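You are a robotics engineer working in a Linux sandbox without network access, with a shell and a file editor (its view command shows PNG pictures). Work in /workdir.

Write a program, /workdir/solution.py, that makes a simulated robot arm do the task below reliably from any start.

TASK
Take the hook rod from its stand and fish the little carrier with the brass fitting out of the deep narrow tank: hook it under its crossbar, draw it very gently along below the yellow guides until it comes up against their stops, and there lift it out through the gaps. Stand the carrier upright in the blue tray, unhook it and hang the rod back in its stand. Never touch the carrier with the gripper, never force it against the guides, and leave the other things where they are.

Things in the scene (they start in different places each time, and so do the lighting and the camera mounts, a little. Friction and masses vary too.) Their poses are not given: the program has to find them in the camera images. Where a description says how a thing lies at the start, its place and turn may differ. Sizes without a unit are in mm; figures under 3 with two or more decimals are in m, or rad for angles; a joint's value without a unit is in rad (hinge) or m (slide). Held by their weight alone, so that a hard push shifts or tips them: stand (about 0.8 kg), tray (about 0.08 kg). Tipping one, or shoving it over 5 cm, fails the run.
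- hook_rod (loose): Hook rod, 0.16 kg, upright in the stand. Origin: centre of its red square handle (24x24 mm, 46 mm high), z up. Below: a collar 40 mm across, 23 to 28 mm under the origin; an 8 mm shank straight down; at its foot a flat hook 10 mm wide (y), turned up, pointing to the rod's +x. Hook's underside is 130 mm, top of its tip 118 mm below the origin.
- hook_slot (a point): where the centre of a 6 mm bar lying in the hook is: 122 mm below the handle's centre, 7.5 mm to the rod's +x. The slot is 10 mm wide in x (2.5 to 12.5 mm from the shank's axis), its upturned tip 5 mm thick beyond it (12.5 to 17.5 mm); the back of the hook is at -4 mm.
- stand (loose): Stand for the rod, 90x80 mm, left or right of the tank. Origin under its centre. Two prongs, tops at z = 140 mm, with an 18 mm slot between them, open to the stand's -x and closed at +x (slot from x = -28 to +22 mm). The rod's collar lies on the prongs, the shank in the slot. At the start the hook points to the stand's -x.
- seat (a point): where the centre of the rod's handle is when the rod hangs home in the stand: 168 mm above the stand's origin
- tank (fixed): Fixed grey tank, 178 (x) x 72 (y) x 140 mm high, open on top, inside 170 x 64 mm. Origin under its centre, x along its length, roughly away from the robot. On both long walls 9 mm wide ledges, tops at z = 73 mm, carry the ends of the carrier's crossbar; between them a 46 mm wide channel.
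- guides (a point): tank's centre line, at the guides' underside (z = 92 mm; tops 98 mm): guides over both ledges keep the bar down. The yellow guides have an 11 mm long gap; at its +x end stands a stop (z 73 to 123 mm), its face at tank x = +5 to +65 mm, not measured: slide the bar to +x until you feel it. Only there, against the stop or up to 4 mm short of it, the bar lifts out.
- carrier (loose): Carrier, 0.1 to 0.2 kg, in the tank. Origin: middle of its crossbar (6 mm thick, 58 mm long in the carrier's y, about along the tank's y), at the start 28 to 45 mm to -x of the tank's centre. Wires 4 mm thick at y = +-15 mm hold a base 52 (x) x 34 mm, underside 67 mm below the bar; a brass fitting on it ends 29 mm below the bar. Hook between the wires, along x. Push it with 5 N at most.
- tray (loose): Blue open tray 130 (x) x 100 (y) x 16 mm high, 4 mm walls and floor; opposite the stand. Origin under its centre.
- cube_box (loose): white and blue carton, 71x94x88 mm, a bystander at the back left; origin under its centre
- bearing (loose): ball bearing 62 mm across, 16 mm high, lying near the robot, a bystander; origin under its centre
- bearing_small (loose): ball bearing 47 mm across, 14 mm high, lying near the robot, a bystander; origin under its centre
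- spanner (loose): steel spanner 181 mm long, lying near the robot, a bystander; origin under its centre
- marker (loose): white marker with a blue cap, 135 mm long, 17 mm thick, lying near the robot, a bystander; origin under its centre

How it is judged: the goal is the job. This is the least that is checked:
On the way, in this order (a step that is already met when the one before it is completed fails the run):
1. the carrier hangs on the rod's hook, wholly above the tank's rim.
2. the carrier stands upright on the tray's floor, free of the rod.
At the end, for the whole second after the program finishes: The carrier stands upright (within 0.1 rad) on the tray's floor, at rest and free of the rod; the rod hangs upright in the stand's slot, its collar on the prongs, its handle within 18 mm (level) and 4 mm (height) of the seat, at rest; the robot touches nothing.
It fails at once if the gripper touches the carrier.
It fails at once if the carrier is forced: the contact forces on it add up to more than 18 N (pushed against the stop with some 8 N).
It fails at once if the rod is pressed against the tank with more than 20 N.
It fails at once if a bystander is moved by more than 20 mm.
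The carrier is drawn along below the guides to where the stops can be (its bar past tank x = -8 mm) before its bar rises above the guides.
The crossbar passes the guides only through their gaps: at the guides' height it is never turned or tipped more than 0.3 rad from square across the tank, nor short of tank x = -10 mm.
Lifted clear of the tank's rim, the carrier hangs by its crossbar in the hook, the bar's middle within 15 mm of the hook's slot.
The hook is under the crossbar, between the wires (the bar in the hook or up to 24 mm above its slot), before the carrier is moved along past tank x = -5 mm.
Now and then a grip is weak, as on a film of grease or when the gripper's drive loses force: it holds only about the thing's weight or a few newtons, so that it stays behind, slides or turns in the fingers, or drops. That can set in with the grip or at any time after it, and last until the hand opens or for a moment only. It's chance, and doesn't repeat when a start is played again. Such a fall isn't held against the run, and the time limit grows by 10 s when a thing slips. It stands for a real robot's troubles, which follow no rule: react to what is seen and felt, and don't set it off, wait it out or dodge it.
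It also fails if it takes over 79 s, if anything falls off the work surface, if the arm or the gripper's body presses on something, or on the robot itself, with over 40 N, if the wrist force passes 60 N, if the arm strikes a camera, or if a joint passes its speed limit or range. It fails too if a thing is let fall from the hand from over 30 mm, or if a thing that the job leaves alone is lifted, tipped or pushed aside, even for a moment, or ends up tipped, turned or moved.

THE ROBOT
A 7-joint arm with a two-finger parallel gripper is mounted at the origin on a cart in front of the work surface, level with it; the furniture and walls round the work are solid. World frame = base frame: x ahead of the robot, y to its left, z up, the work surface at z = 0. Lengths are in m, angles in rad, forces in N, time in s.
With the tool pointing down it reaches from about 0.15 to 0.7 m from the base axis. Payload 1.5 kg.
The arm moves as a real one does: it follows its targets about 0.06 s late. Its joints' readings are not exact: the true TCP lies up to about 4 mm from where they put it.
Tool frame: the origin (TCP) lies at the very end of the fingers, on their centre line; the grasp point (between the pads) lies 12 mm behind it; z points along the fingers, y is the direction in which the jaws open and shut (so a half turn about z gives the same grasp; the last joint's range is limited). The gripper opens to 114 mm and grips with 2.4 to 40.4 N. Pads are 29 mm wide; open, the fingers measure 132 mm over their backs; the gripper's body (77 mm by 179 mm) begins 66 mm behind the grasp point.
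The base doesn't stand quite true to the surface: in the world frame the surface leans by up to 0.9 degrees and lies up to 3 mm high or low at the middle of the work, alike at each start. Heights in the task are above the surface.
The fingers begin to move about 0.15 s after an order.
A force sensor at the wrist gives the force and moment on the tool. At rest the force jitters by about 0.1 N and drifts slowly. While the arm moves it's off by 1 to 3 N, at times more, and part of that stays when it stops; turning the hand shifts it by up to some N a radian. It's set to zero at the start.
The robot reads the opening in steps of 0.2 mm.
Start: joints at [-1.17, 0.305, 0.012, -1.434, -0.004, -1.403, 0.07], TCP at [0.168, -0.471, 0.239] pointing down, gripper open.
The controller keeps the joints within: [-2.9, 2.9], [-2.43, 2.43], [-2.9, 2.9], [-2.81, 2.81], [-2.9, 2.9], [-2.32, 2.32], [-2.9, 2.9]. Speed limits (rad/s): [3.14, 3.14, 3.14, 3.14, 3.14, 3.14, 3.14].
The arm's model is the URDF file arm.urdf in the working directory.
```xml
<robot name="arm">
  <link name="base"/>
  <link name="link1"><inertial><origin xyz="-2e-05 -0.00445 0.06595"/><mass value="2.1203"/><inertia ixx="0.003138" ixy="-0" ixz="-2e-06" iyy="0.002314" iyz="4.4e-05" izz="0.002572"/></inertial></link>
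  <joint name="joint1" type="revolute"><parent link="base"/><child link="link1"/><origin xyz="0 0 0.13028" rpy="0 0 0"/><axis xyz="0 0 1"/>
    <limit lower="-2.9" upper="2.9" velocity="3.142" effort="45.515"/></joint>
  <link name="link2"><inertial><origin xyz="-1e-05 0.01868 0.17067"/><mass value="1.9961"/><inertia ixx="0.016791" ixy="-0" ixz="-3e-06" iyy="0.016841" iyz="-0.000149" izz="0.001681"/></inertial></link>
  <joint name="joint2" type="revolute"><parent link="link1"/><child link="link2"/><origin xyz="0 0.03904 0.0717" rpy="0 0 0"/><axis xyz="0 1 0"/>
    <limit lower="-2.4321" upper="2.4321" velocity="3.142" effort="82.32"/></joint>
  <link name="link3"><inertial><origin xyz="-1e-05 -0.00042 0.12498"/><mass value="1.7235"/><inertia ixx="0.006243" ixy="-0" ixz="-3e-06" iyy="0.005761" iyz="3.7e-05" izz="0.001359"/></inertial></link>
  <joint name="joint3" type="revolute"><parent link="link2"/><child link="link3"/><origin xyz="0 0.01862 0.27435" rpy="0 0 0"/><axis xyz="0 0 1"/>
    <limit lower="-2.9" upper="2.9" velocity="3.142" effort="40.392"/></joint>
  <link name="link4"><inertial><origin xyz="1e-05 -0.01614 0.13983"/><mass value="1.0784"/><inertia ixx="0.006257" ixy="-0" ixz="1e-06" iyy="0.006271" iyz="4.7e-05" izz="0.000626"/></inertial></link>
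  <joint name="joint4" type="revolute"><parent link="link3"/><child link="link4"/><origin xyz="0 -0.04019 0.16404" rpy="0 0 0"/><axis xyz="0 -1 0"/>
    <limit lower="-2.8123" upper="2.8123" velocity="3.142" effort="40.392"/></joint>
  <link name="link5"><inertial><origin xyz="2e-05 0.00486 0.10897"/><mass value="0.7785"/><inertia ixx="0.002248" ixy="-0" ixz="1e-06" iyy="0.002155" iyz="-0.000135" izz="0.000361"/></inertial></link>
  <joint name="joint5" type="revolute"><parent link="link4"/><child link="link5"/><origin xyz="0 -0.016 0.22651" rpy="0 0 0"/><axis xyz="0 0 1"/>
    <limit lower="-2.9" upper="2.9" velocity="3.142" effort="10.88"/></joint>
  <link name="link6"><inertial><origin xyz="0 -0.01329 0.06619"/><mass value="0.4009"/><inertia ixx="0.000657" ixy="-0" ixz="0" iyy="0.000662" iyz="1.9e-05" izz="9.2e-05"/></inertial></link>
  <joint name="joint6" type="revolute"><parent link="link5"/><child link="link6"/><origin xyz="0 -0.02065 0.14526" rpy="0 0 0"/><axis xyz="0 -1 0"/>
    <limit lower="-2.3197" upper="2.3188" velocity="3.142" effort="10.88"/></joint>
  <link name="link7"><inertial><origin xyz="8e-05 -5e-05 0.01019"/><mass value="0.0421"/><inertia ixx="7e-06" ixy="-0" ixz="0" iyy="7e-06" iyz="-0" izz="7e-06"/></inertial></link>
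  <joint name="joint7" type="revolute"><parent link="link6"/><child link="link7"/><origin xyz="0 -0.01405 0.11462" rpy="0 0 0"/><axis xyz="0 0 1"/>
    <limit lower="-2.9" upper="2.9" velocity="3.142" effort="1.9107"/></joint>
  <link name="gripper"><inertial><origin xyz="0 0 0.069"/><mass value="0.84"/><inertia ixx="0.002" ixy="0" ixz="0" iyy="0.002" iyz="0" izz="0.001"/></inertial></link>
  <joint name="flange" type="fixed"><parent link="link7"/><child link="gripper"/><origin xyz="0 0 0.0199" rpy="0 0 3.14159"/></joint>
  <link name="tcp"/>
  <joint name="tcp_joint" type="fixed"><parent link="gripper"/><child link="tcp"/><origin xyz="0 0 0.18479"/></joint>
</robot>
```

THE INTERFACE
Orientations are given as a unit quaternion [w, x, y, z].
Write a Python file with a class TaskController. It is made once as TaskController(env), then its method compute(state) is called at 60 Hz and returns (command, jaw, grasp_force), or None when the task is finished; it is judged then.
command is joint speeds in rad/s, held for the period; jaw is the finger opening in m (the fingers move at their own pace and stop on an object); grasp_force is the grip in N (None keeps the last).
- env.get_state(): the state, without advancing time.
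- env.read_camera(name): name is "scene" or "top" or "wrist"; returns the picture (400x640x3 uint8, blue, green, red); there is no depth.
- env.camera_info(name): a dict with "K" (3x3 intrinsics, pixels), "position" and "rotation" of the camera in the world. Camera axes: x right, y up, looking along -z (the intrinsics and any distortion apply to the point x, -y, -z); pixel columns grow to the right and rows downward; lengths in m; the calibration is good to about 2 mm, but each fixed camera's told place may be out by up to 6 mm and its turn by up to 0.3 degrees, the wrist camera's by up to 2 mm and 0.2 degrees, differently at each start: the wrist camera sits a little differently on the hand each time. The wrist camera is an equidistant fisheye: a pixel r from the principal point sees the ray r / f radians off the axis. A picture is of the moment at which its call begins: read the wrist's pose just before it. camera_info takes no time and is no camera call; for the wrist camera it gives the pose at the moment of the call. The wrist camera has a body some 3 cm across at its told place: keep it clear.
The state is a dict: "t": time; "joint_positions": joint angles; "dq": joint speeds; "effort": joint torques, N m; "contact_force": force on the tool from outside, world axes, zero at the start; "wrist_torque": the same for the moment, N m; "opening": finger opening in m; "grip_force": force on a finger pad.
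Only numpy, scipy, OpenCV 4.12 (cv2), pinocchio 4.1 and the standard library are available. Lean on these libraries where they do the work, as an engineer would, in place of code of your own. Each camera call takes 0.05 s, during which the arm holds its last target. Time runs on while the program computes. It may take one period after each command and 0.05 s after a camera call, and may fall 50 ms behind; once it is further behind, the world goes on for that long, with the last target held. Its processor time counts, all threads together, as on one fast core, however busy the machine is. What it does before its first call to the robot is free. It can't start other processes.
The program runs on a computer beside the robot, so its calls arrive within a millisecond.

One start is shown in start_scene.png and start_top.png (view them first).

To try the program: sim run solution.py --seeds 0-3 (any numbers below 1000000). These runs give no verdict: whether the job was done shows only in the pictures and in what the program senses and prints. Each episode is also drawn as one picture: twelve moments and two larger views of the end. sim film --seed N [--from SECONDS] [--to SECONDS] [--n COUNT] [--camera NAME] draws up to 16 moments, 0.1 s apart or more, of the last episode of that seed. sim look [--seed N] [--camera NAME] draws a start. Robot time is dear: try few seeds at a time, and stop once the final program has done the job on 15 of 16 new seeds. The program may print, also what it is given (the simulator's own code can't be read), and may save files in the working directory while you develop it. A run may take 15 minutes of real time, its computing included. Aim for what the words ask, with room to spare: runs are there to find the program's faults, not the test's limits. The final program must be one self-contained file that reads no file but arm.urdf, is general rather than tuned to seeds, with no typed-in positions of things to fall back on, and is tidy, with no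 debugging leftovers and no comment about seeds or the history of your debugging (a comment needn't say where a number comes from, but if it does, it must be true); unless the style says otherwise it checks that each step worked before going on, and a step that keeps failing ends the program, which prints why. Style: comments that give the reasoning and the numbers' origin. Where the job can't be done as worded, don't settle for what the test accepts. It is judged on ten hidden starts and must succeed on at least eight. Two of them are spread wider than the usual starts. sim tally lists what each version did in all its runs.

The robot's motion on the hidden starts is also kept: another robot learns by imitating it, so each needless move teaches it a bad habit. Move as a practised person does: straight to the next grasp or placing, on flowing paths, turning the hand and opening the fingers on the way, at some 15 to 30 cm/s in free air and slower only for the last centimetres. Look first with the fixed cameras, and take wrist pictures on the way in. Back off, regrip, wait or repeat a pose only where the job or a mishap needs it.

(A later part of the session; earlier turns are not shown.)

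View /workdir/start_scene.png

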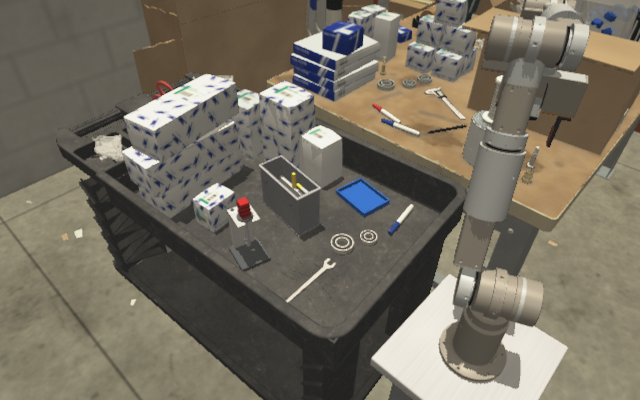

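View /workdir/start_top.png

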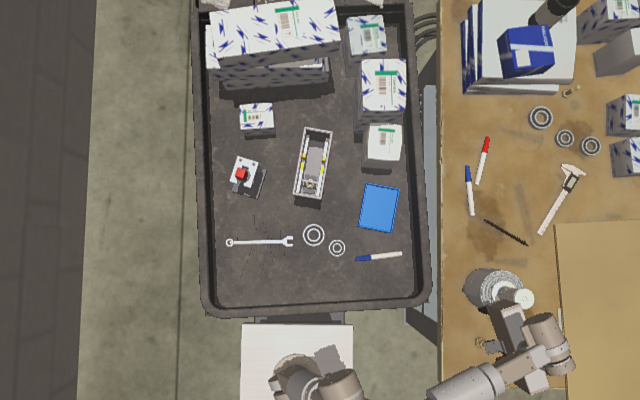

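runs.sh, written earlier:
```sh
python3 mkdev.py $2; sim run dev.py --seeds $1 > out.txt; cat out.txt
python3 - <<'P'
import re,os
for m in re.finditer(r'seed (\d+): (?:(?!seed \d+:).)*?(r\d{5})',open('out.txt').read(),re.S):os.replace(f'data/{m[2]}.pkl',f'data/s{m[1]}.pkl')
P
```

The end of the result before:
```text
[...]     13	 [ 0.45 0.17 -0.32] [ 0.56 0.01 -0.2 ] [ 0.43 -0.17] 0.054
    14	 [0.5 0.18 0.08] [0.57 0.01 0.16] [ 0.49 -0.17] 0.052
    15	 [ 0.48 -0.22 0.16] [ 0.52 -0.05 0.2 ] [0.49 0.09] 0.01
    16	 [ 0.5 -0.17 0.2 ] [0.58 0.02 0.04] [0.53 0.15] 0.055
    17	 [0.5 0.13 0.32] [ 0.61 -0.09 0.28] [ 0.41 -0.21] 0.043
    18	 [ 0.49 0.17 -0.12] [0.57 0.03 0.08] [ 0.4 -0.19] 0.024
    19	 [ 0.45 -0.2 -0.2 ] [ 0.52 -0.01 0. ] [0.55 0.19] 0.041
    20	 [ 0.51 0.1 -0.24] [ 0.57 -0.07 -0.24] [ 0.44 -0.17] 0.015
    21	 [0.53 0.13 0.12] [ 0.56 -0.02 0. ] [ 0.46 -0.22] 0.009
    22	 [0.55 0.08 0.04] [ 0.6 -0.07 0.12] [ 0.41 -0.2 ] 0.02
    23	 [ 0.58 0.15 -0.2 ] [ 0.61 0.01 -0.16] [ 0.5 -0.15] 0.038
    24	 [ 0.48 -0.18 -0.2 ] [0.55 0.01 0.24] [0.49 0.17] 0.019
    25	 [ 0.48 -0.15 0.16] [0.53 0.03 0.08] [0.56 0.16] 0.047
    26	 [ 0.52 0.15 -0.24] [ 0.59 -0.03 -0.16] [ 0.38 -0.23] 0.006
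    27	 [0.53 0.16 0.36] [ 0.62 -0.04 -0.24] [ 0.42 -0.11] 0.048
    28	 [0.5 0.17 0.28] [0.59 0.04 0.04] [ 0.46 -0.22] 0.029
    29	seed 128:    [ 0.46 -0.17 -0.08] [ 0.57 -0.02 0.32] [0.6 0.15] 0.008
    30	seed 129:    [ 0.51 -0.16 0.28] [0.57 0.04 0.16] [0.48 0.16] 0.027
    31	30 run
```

```bash
cd /workdir; bash runs.sh 102,104,110,115 | grep -v drawn; python3 summ.py 102 104 110 115; echo "STRETCH=0.705" > h2.py; bash runs.sh 4 h2.py;  python3 summ.py 4; python3 show.py s4 q
```

View /workdir/w.png

```text
seed 102: ran (22.57 s, 0.06 s of it while the program computed)
  peaks (forces smoothed over 0.04 s; joint_speed as a share of its limit): {'wrist_N': 4.29, 'joint_speed': 0.31}
  printed:
    r93088
seed 104: ran (23.07 s, 0.06 s of it while the program computed)
  peaks (forces smoothed over 0.04 s; joint_speed as a share of its limit): {'wrist_N': 4.3, 'joint_speed': 0.28}
  printed:
    r00027
seed 110: ran (22.72 s, 0.07 s of it while the program computed)
  peaks (forces smoothed over 0.04 s; joint_speed as a share of its limit): {'wrist_N': 4.65, 'joint_speed': 0.24}
  printed:
    r41063
seed 115: ran (23.16 s, 0.07 s of it while the program computed)
  peaks (forces smoothed over 0.04 s; joint_speed as a share of its limit): {'wrist_N': 4.34, 'joint_speed': 0.27}
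  printed:
    r11520
4 run
== 102 T=21.1 stand [ 0.591   0.1522 -0.0016 -0.1296] tank [ 0.6808  0.0056 -0.0016  0.2595] stop 0.0138
  q {'stand c': 0.8, 'rod is ': 0.8, 'fit_rod': 0.98, 'fit_guides': 0.99, 'carrier': 0.92, 'rod doe': 0.83} gentle peak [1.6 0.3 2.7] other [1.  0.8 2.8]
  rod [-0.001   0.0001  0.0148  0.0045  0.0068] dev [0.0002 0.0001 0.0005 0.0087 0.0097]
  pickup 0.1 w 1.5 at [ 0.6404 -0.0039] [' -1.1']
  felt [ 1.4485  0.018  79.9428] push in gap [1.2 1.6 0.7 0.5 0.6 0.5]
== 104 T=21.6 stand [ 0.6201  0.1525  0.0012 -0.2557] tank [ 0.6926 -0.0415  0.0012 -0.0748] stop 0.0199
  q {'stand c': 0.8, 'rod is ': 0.65, 'fit_rod': 1.0, 'fit_guides': 0.96, 'carrier': 0.65, 'rod doe': 0.9} gentle peak [1.6 0.3 2.7] other [1.3 0.9 2.6]
  rod [-0.0002  0.0003  0.018   0.0027  0.0053] dev [0.0002 0.0001 0.0004 0.0059 0.0043]
  pickup -0.1 w 1.2 at [ 0.6537 -0.0379] [' -1.1']
  felt [ 1.8316  0.154  79.9929] push in gap [1.2 1.5 0.7 0.5 0.4 0.5]
== 110 T=21.3 stand [ 0.3894 -0.2585  0.0007  0.0019] tank [ 0.4814 -0.0971  0.0007 -0.0335] stop 0.0465
  q {'stand c': 0.78, 'rod is ': 0.78, 'fit_rod': 0.97, 'fit_guides': 1.0, 'carrier': 0.9, 'rod doe': 0.87} gentle peak [1.6 0.1 2.9] other [0.7 0.8 3.1]
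  rod [-0.0004 -0.0002  0.0175  0.0029 -0.0018] dev [0.0003 0.0001 0.0007 0.0063 0.0054]
  pickup 0.2 w 1.5 at [ 0.4516 -0.0958] [' -1.7']
  felt [ 1.8446  0.1073 79.876 ] push in gap [1.3 1.5 0.7 0.8 0.7 0.5]
== 115 T=21.7 stand [ 0.5031 -0.1666 -0.002   0.2284] tank [ 0.5776  0.0142 -0.002   0.0752] stop 0.0543
  q {'stand c': 1.0, 'rod is ': 0.75, 'fit_rod': 1.0, 'fit_guides': 1.0, 'carrier': 0.63, 'rod doe': 0.93} gentle peak [1.4 0.1 2.8] other [0.9 0.7 2.9]
  rod [-0.0014 -0.      0.0148  0.0039  0.0033] dev [0.0004 0.0001 0.0008 0.0095 0.0123]
  pickup 0.2 w 1.0 at [0.5405 0.0126] [' -1.4']
  felt [ 2.064   0.1866 79.9271] push in gap [1.1 1.3 0.8 0.7 0.7 0.5]
seed 4: ran (22.86 s, 0.07 s of it while the program computed)
  peaks (forces smoothed over 0.04 s; joint_speed as a share of its limit): {'wrist_N': 4.21, 'joint_speed': 0.4}
  printed:
    r87705
seed 4 drawn, picture: /workdir/pics/film_102_4.png
1 run
== 4 T=21.4 stand [ 0.5677  0.0582 -0.0013 -0.2867] tank [ 0.6332 -0.0822 -0.0013  0.2868] stop 0.0592
  q {'stand c': 1.0, 'rod is ': 0.73, 'fit_rod': 1.0, 'fit_guides': 0.93, 'carrier': 0.73, 'rod doe': 0.9} gentle peak [1.5 0.3 2.3] other [1.  0.9 2.9]
  rod [-0.0009 -0.0002  0.0155  0.0062  0.0018] dev [0.0004 0.0001 0.001  0.0073 0.0041]
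  pickup -0.0 w 1.1 at [ 0.6059 -0.0888] [' -0.9']
  felt [ 2.411   0.0577 79.9308] push in gap [1.2 1.4 0.7 0.5 0.7 0.6]
```

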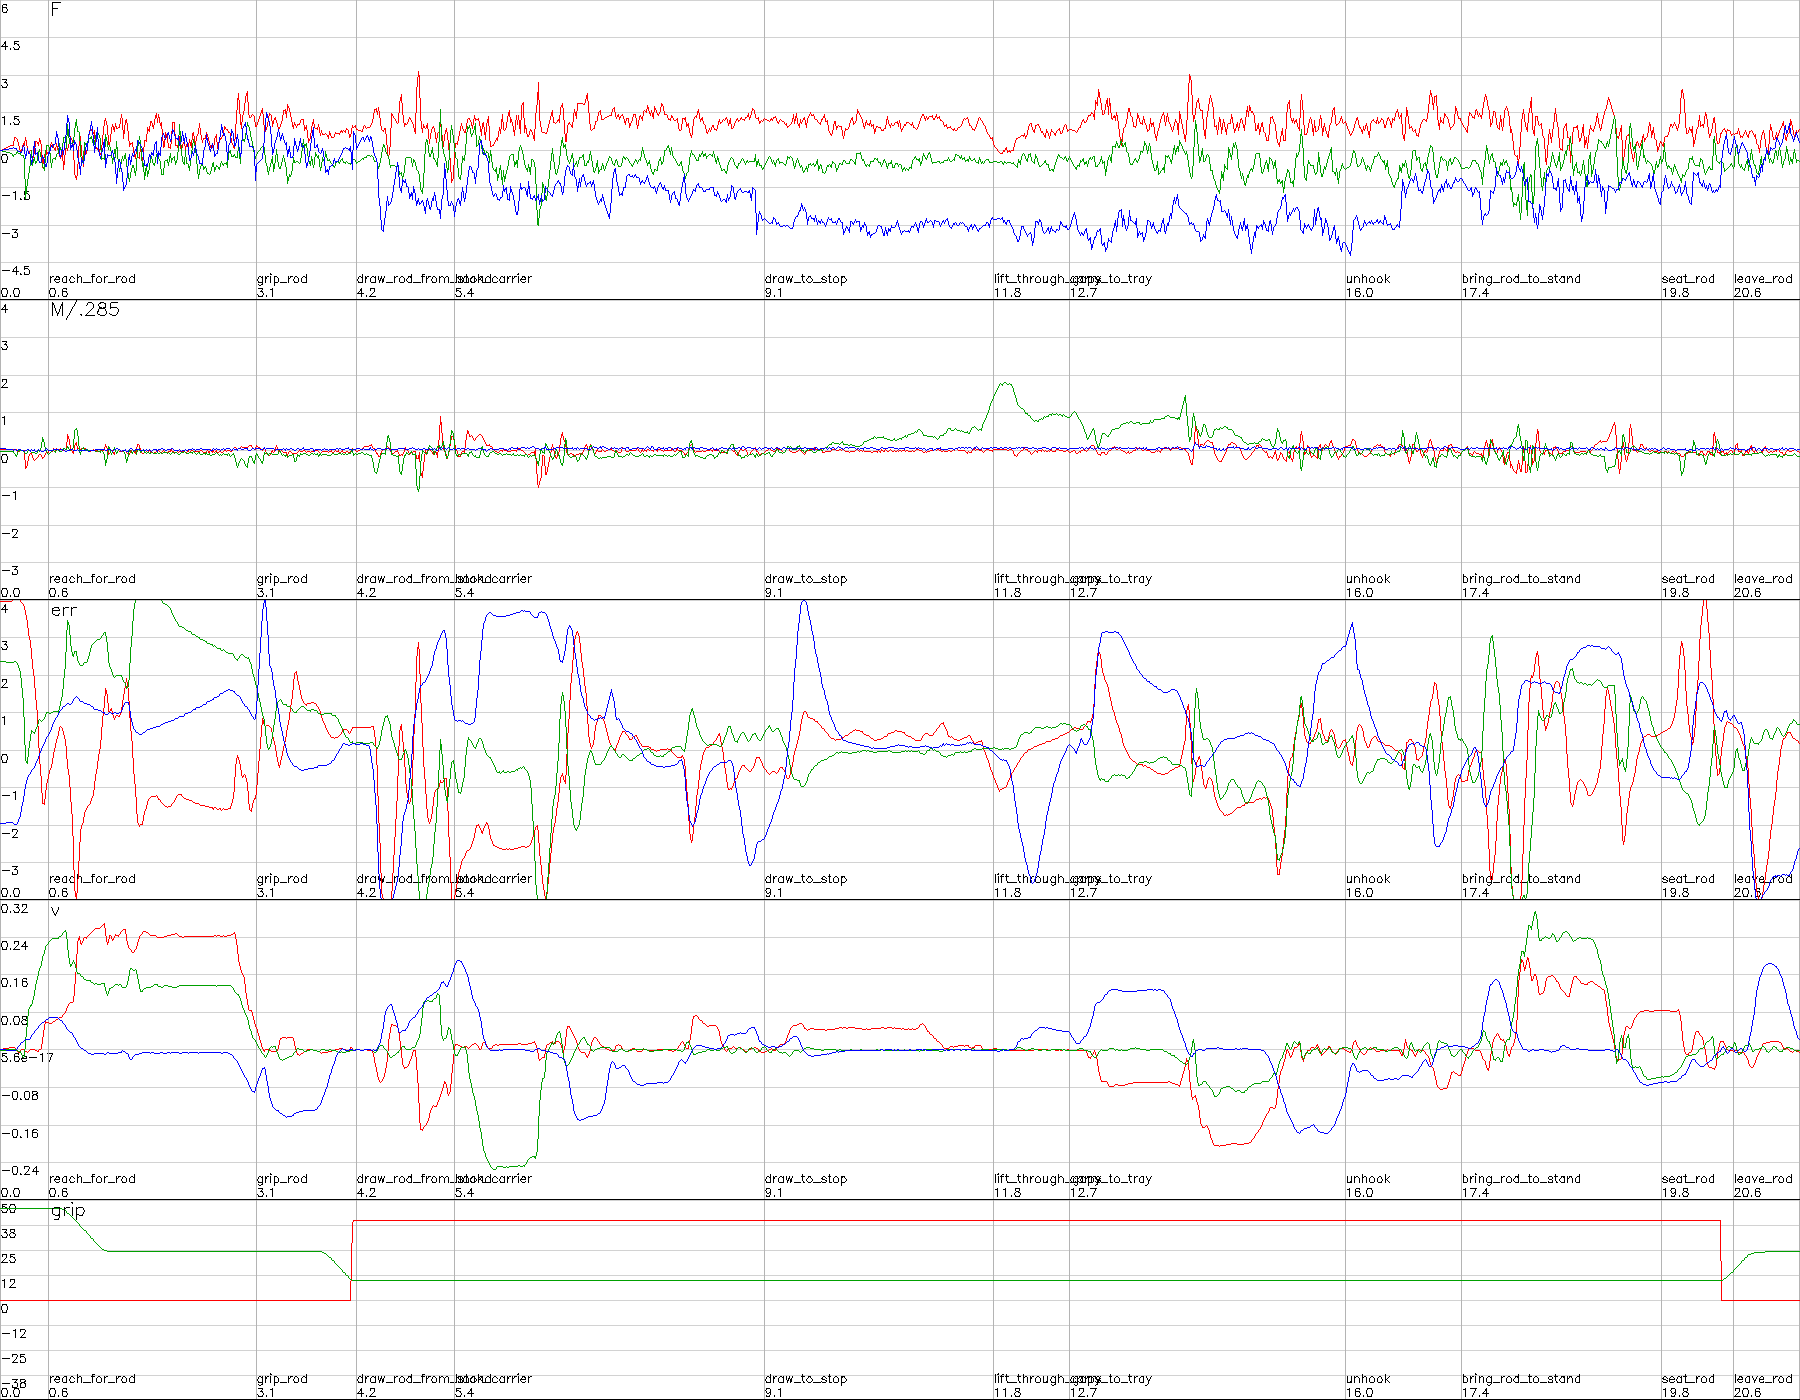

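```bash
cd /workdir; awk 'length>120' solution.py; sed -n 1,75p solution.py; sim run solution.py --seeds 2000-2007 | tee f1.txt | grep -v drawn
```

```text
"""Fish the carrier out of the tank with the hook rod and stand it in the tray.

The top camera finds the stand, tank and tray to about a centimetre. On the way in to each,
edge models are fitted to a wrist picture. The rod is measured in the same pictures, so the
camera's mounting error drops out of the hook's place relative to the tank. The stop is felt.

All poses are in the frame of the work surface. An upright thing's frame is (x, y, z, yaw).
The hand's frame is the tool's turned z up; the wrist camera sits on its +x side.
"""
from collections import deque

import cv2
import numpy as np
import pinocchio as pin
from scipy.optimize import least_squares
from scipy.spatial.transform import Rotation

cv2.setNumThreads(1)  # the time of all threads is charged, so more of them gain nothing

DT = 1 / 60
# The controller adds the commanded speeds to a target that begins at these joints (task text).
START = np.array([-1.17, 0.305, 0.012, -1.434, -0.004, -1.403, 0.07])
# The surface as the arm sees it, alike at each start. Calibrated from the heights of the seated
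# rod and of the crossbar where its weight is first felt.
SURFACE = pin.SE3(pin.exp3(np.array([0.0104, -0.0082, 0.0])), np.array([0.0, 0.0, -0.008]))
# From the URDF: joint 2 in the base frame and joint 6 in the hand's, 0.81 m apart with the arm straight.
SHOULDER, WRIST = np.array([0.0, 0.0, 0.202]), np.array([0.0, 0.0, 0.319])
STRETCH = 0.775  # leaves enough bend in the elbow to feel for the stop and lift through the gaps
FLIP = np.diag([1.0, -1.0, -1.0])

# Sizes from the task text. Pictures show the hook pointing to the closed end of the stand's slot,
# so with the hand's x along the stand's, the rod's x is the hand's x too.
HANDLE_CENTRE = np.zeros(3)
SLOT = np.array([0.0075, 0.0, -0.122])
SEAT_Z = 0.168
BAR_RADIUS = 0.003
BAR_Z = 0.073 + BAR_RADIUS  # on the ledges
TRAY_BAR_Z = 0.071  # 67 mm above the tray's 4 mm floor

GRIP_DEPTH = 0.017  # fingertips below the handle's centre: 6 mm clear of the collar
GRIP_FORCE = 40.0  # a push on the hook twists the handle between the pads, so grip hard
JAW_WIDE, JAW_OPEN = 0.114, 0.06

# Heights of the hook's slot. The hook's tip is 4 mm above the slot, its underside 8 mm below.
UNDER_BAR = -0.014  # from the bar: 7 mm of room both to the bar and to the brass fitting
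ON_FITTING = -0.020  # from the bar: the hook 1 mm above the brass fitting
DRAW_Z = 0.080  # bar 4 mm off the ledges; even lying on the hook's tip it would clear the guides
OVER_RIM = 0.173  # hook 25 mm above the tank and the stand
CARRY_Z = 0.235  # carrier's base 28 mm above the rim
ENTRY_Z = 0.100  # hook over a carrier in the tray and under the stand's prongs

BEHIND_BAR = -0.020  # along the tank: the hook's tip goes down 7 mm short of the bar
CARRY_REACH = 0.63  # from the base axis: what STRETCH allows at CARRY_Z with the rod upright
HANG_X = -0.002  # along the stand: the hook's tip is 6 mm from the slot's closed end
STAND_FRONT = -0.06  # along the stand: the hook's tip is 14 mm clear of the prongs

LEVER = 0.285  # wrist sensor to hook; the moment shows a push with less noise than the force does
MAX_MISHAPS = 5

# Weights of (blue, green, red) that give more inside a thing than just outside it.
RED = np.array([-0.5, -0.5, 1.0])
YELLOW = np.array([-1.0, 0.5, 0.5])
BRIGHT = np.ones(3) / 3
DARK = -BRIGHT
WARM = np.array([0.0, 0.0, 1.0])  # brass and steel, also where the light bleaches them
NOT_BLUE = np.array([-1.0, 0.0, 0.0])  # the carrier's dark base, in the tank and in the tray


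class Mishap(Exception):
    """A step did not work."""


class Hopeless(Exception):
    """The job cannot be finished."""

seed 2000: ran (22.03 s, 0.13 s of it while the program computed)
  peaks (forces smoothed over 0.04 s; joint_speed as a share of its limit): {'wrist_N': 4.26, 'joint_speed': 0.25}
  printed:
    At 18.4 s: the rod has moved in the fingers.
seed 2001: ran (22.82 s, 0.07 s of it while the program computed)
  peaks (forces smoothed over 0.04 s; joint_speed as a share of its limit): {'wrist_N': 4.31, 'joint_speed': 0.35}
seed 2002: ran (22.87 s, 0.11 s of it while the program computed)
  peaks (forces smoothed over 0.04 s; joint_speed as a share of its limit): {'wrist_N': 4.2, 'joint_speed': 0.24}
seed 2003: ran (22.67 s, 0.12 s of it while the program computed)
  peaks (forces smoothed over 0.04 s; joint_speed as a share of its limit): {'wrist_N': 4.38, 'joint_speed': 0.45}
seed 2004: ran (23.11 s, 0.07 s of it while the program computed)
  peaks (forces smoothed over 0.04 s; joint_speed as a share of its limit): {'wrist_N': 4.26, 'joint_speed': 0.3}
seed 2005: ran (22.8 s, 0.08 s of it while the program computed)
  peaks (forces smoothed over 0.04 s; joint_speed as a share of its limit): {'wrist_N': 4.36, 'joint_speed': 0.25}
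seed 2006: ran (23.22 s, 0.08 s of it while the program computed)
  peaks (forces smoothed over 0.04 s; joint_speed as a share of its limit): {'wrist_N': 4.5, 'joint_speed': 0.34}
seed 2007: ran (22.14 s, 0.06 s of it while the program computed)
  peaks (forces smoothed over 0.04 s; joint_speed as a share of its limit): {'wrist_N': 4.31, 'joint_speed': 0.25}
8 run
```

```bash
cd /workdir; python3 - <<'E'
s=open('solution.py').read()
a=s.index("The top camera finds");b=s.index("All poses are")
s=s[:a]+"""The top camera finds the stand, tank and tray to about a centimetre, which is enough for the tray.
On the way in to the stand and the tank, edge models are fitted to wrist pictures. The rod is
measured in the same pictures, so the camera's mounting error drops out of the hook's place
relative to the tank. The stop is felt.

"""+s[b:]
s=s.replace("# The controller adds the commanded speeds to a target that begins at these joints (task text).","# The start given in the task. The arm's target begins here, a few mrad from the first reading.")
open('solution.py','w').write(s)
E
cat > ends.py <<'E'
import re,sys,cv2,numpy as np
o=[]
for f in sys.argv[1:]:
  for sd,p in re.findall(r'seed (\d+) drawn, picture: (\S+)',open(f).read()):
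    im=cv2.imread(p);a=cv2.resize(im[470:630,950:1130],None,fx=1.6,fy=1.6,interpolation=cv2.INTER_CUBIC);b=im[790:1046,770:1030];c=im[790:1046,230:340]
    t=np.hstack([a,b,c]);cv2.putText(t,sd,(4,20),0,.7,(0,255,255),2);o.append(t)
while len(o)%3:o.append(o[0]*0)
cv2.imwrite('t.png',np.vstack([np.hstack(o[i:i+3]) for i in range(0,len(o),3)]))
E
python3 ends.py f1.txt; sim run solution.py --seeds 3000-3007 | tee f2.txt | grep -v drawn
```

View /workdir/t.png

```text
seed 3000: ran (22.89 s, 0.07 s of it while the program computed)
  peaks (forces smoothed over 0.04 s; joint_speed as a share of its limit): {'wrist_N': 4.35, 'joint_speed': 0.25}
seed 3001: ran (23.12 s, 0.11 s of it while the program computed)
  peaks (forces smoothed over 0.04 s; joint_speed as a share of its limit): {'wrist_N': 4.7, 'joint_speed': 0.24}
  printed:
    At 4.0 s: the grip's force is failing.
    At 4.4 s: the rod has moved in the fingers.
seed 3002: ran (22.36 s, 0.06 s of it while the program computed)
  peaks (forces smoothed over 0.04 s; joint_speed as a share of its limit): {'wrist_N': 4.6, 'joint_speed': 0.28}
seed 3003: ran (24.12 s)
  peaks (forces smoothed over 0.04 s; joint_speed as a share of its limit): {'wrist_N': 4.67, 'joint_speed': 0.25}
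seed 3004: ran (23.21 s, 0.06 s of it while the program computed)
  peaks (forces smoothed over 0.04 s; joint_speed as a share of its limit): {'wrist_N': 4.52, 'joint_speed': 0.27}
seed 3005: ran (23.27 s, 0.07 s of it while the program computed)
  peaks (forces smoothed over 0.04 s; joint_speed as a share of its limit): {'wrist_N': 4.57, 'joint_speed': 0.36}
  printed:
    At 8.5 s: the rod has moved in the fingers.
seed 3006: ran (21.25 s, 0.07 s of it while the program computed)
  peaks (forces smoothed over 0.04 s; joint_speed as a share of its limit): {'wrist_N': 4.51, 'joint_speed': 0.25}
seed 3007: ran (23.88 s)
  peaks (forces smoothed over 0.04 s; joint_speed as a share of its limit): {'wrist_N': 4.25, 'joint_speed': 0.28}
8 run
```

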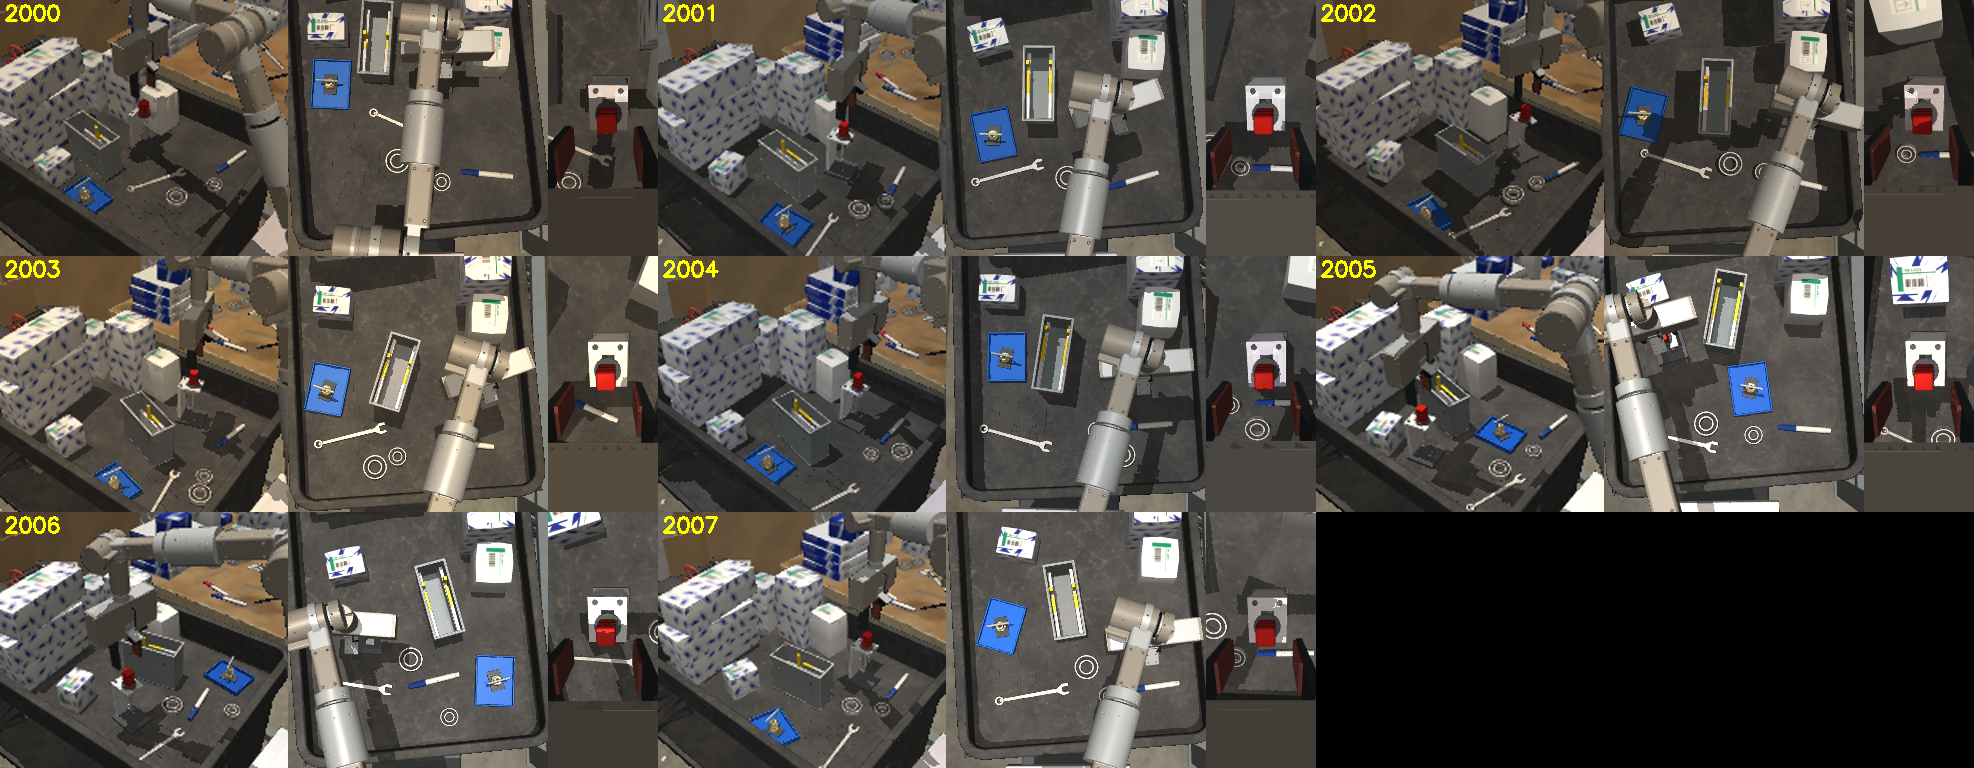

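```bash
cd /workdir; sim run solution.py --seeds 3008-3015 | tee f3.txt | grep -v drawn; python3 ends.py f2.txt f3.txt; sim tally | tail -4
```

View /workdir/t.png

```text
seed 3008: ran (23.64 s, 0.09 s of it while the program computed)
  peaks (forces smoothed over 0.04 s; joint_speed as a share of its limit): {'wrist_N': 4.46, 'joint_speed': 0.25}
seed 3009: ran (37.33 s, 0.14 s of it while the program computed)
  peaks (forces smoothed over 0.04 s; joint_speed as a share of its limit): {'wrist_N': 4.48, 'joint_speed': 0.26}
  printed:
    At 9.4 s: the grip on the rod is weak or has slipped.
    At 9.8 s: the rod has moved in the fingers.
    At 11.4 s: the rod has moved in the fingers.
    At 17.3 s: the rod is sinking in the fingers.
seed 3010: ran (21.95 s)
  peaks (forces smoothed over 0.04 s; joint_speed as a share of its limit): {'wrist_N': 4.15, 'joint_speed': 0.23}
seed 3011: ran (23.56 s, 0.09 s of it while the program computed)
  peaks (forces smoothed over 0.04 s; joint_speed as a share of its limit): {'wrist_N': 4.47, 'joint_speed': 0.28}
seed 3012: ran (26.09 s, 0.06 s of it while the program computed)
  peaks (forces smoothed over 0.04 s; joint_speed as a share of its limit): {'wrist_N': 4.22, 'joint_speed': 0.24}
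  printed:
    At 3.8 s: the grip's force is failing.
seed 3013: ran (21.6 s, 0.07 s of it while the program computed)
  peaks (forces smoothed over 0.04 s; joint_speed as a share of its limit): {'wrist_N': 4.24, 'joint_speed': 0.24}
seed 3014: ran (22.33 s, 0.07 s of it while the program computed)
  peaks (forces smoothed over 0.04 s; joint_speed as a share of its limit): {'wrist_N': 4.11, 'joint_speed': 0.38}
  printed:
    At 6.2 s: the rod has moved in the fingers.
seed 3015: ran (38.01 s, 0.09 s of it while the program computed)
  peaks (forces smoothed over 0.04 s; joint_speed as a share of its limit): {'wrist_N': 8.33, 'joint_speed': 0.3}
  printed:
    At 11.4 s: the rod has moved in the fingers.
    At 11.4 s: the grip on the rod is weak or has slipped.
    At 13.5 s: the rod has moved in the fingers.
8 run
version 13, dev.py: 4 runs, on seeds 102,104,110,115; peak wrist force 5 N, highest fall 2 mm, largest shift of a thing to be left alone 0 mm
version 14, dev.py: 1 runs, on seeds 4; peak wrist force 4 N, highest fall 2 mm, largest shift of a thing to be left alone 0 mm
version 15, solution.py: 8 runs, on seeds 2000-2007; peak wrist force 4 N, highest fall 2 mm, largest shift of a thing to be left alone 0 mm
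version 16, solution.py as it stands: 16 runs, on seeds 3000-3015; peak wrist force 8 N, highest fall 2 mm, largest shift of a thing to be left alone 0 mm
```

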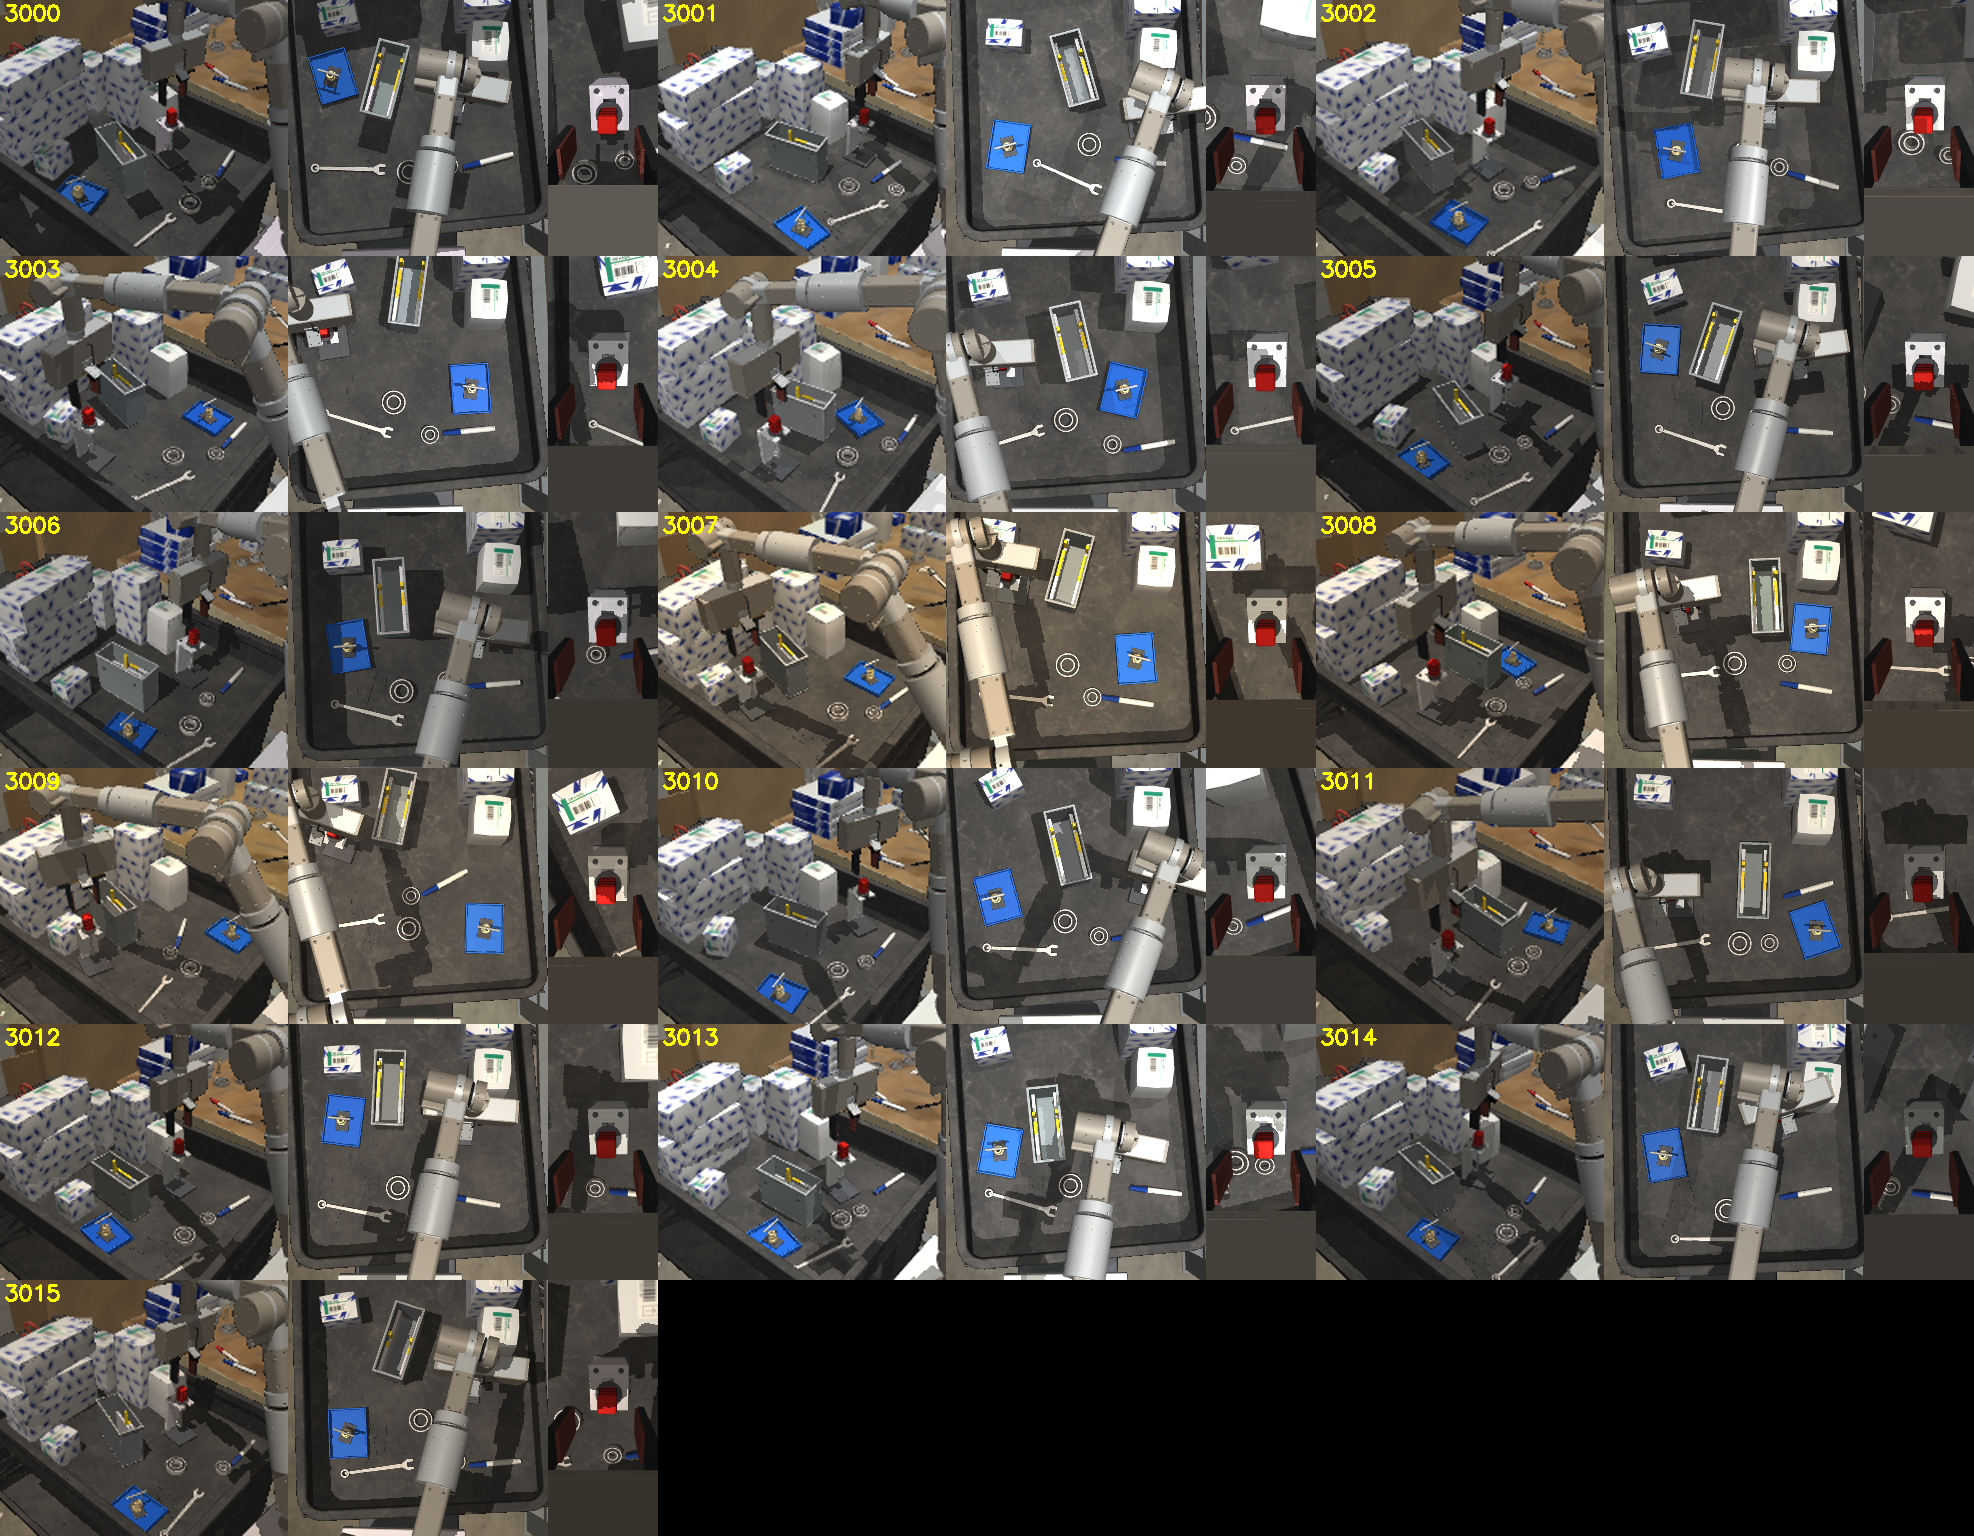

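```bash
cd /workdir; sim film --seed 3015 --from 11 --to 22 --n 16 --camera wrist; sim film --seed 3009 --from 15.5 --to 19 --n 8 --camera wrist; ls -t pics | head -2
```

```text
picture: /workdir/pics/part_1_3015.png
picture: /workdir/pics/part_2_3009.png
part_2_3009.png
part_1_3015.png
```

View /workdir/pics/part_1_3015.png

View /workdir/pics/part_2_3009.png

```bash
cd /workdir; mkdir -p dev_files; mv base.py vis.py ex1.py ex2.py g.py m.py lib.py plot.py probe.py show.py summ.py ends.py mkdev.py dev.py h1.py h2.py runs.sh plan.json *.txt t*.png w*.png s.png data dev_files/; rm -rf __pycache__; ls; sim tally | tail -1
```

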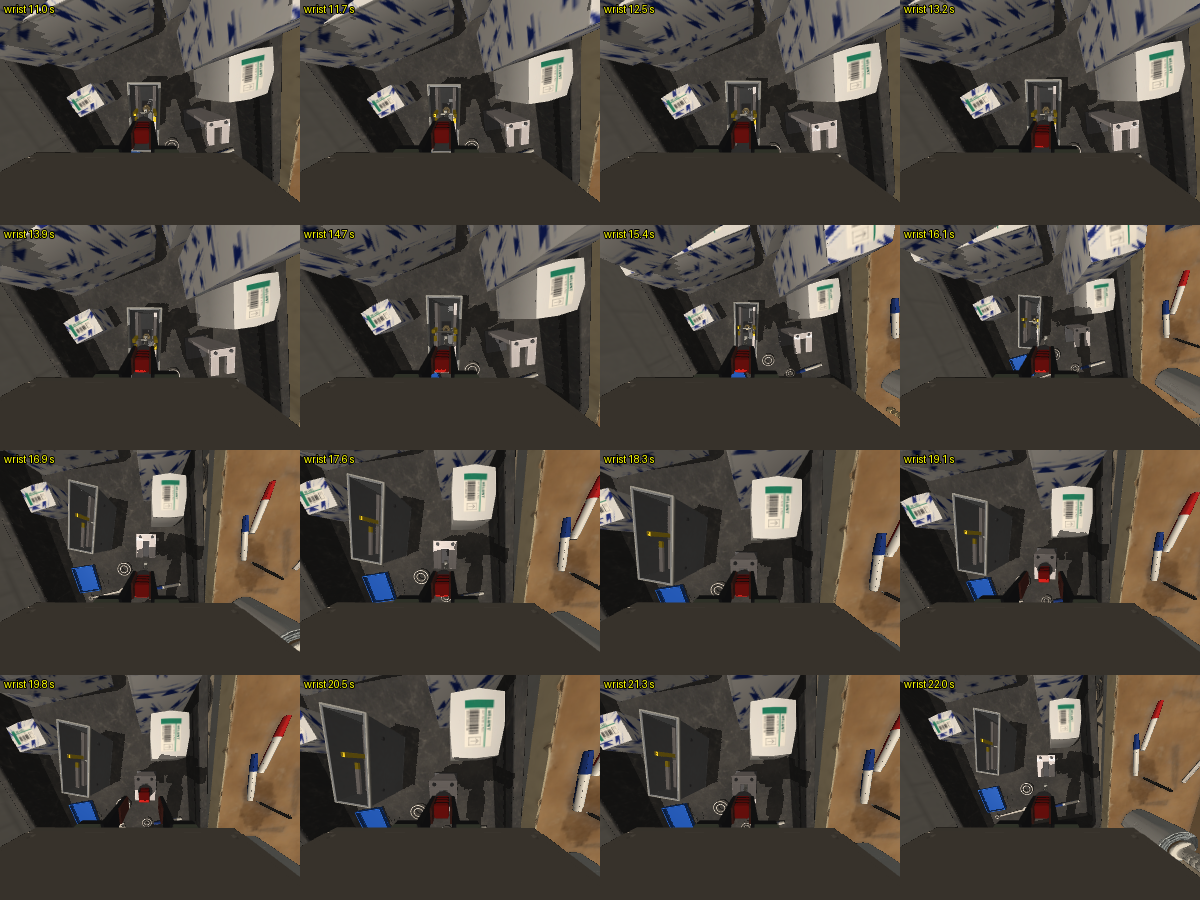

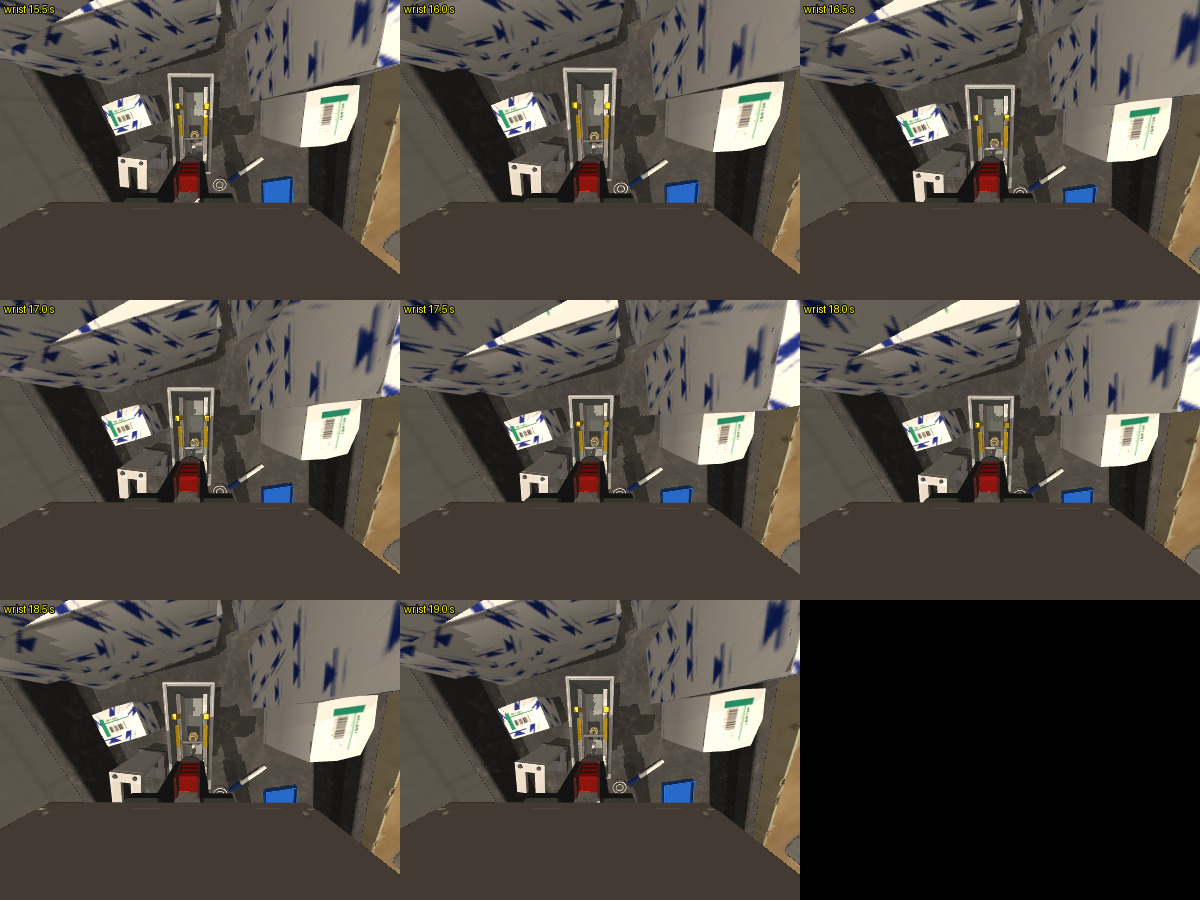

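```text
arm.urdf
dev_files
pics
solution.py
start_scene.png
start_top.png
version 16, solution.py as it stands: 16 runs, on seeds 3000-3015; peak wrist force 8 N, highest fall 2 mm, largest shift of a thing to be left alone 0 mm
```

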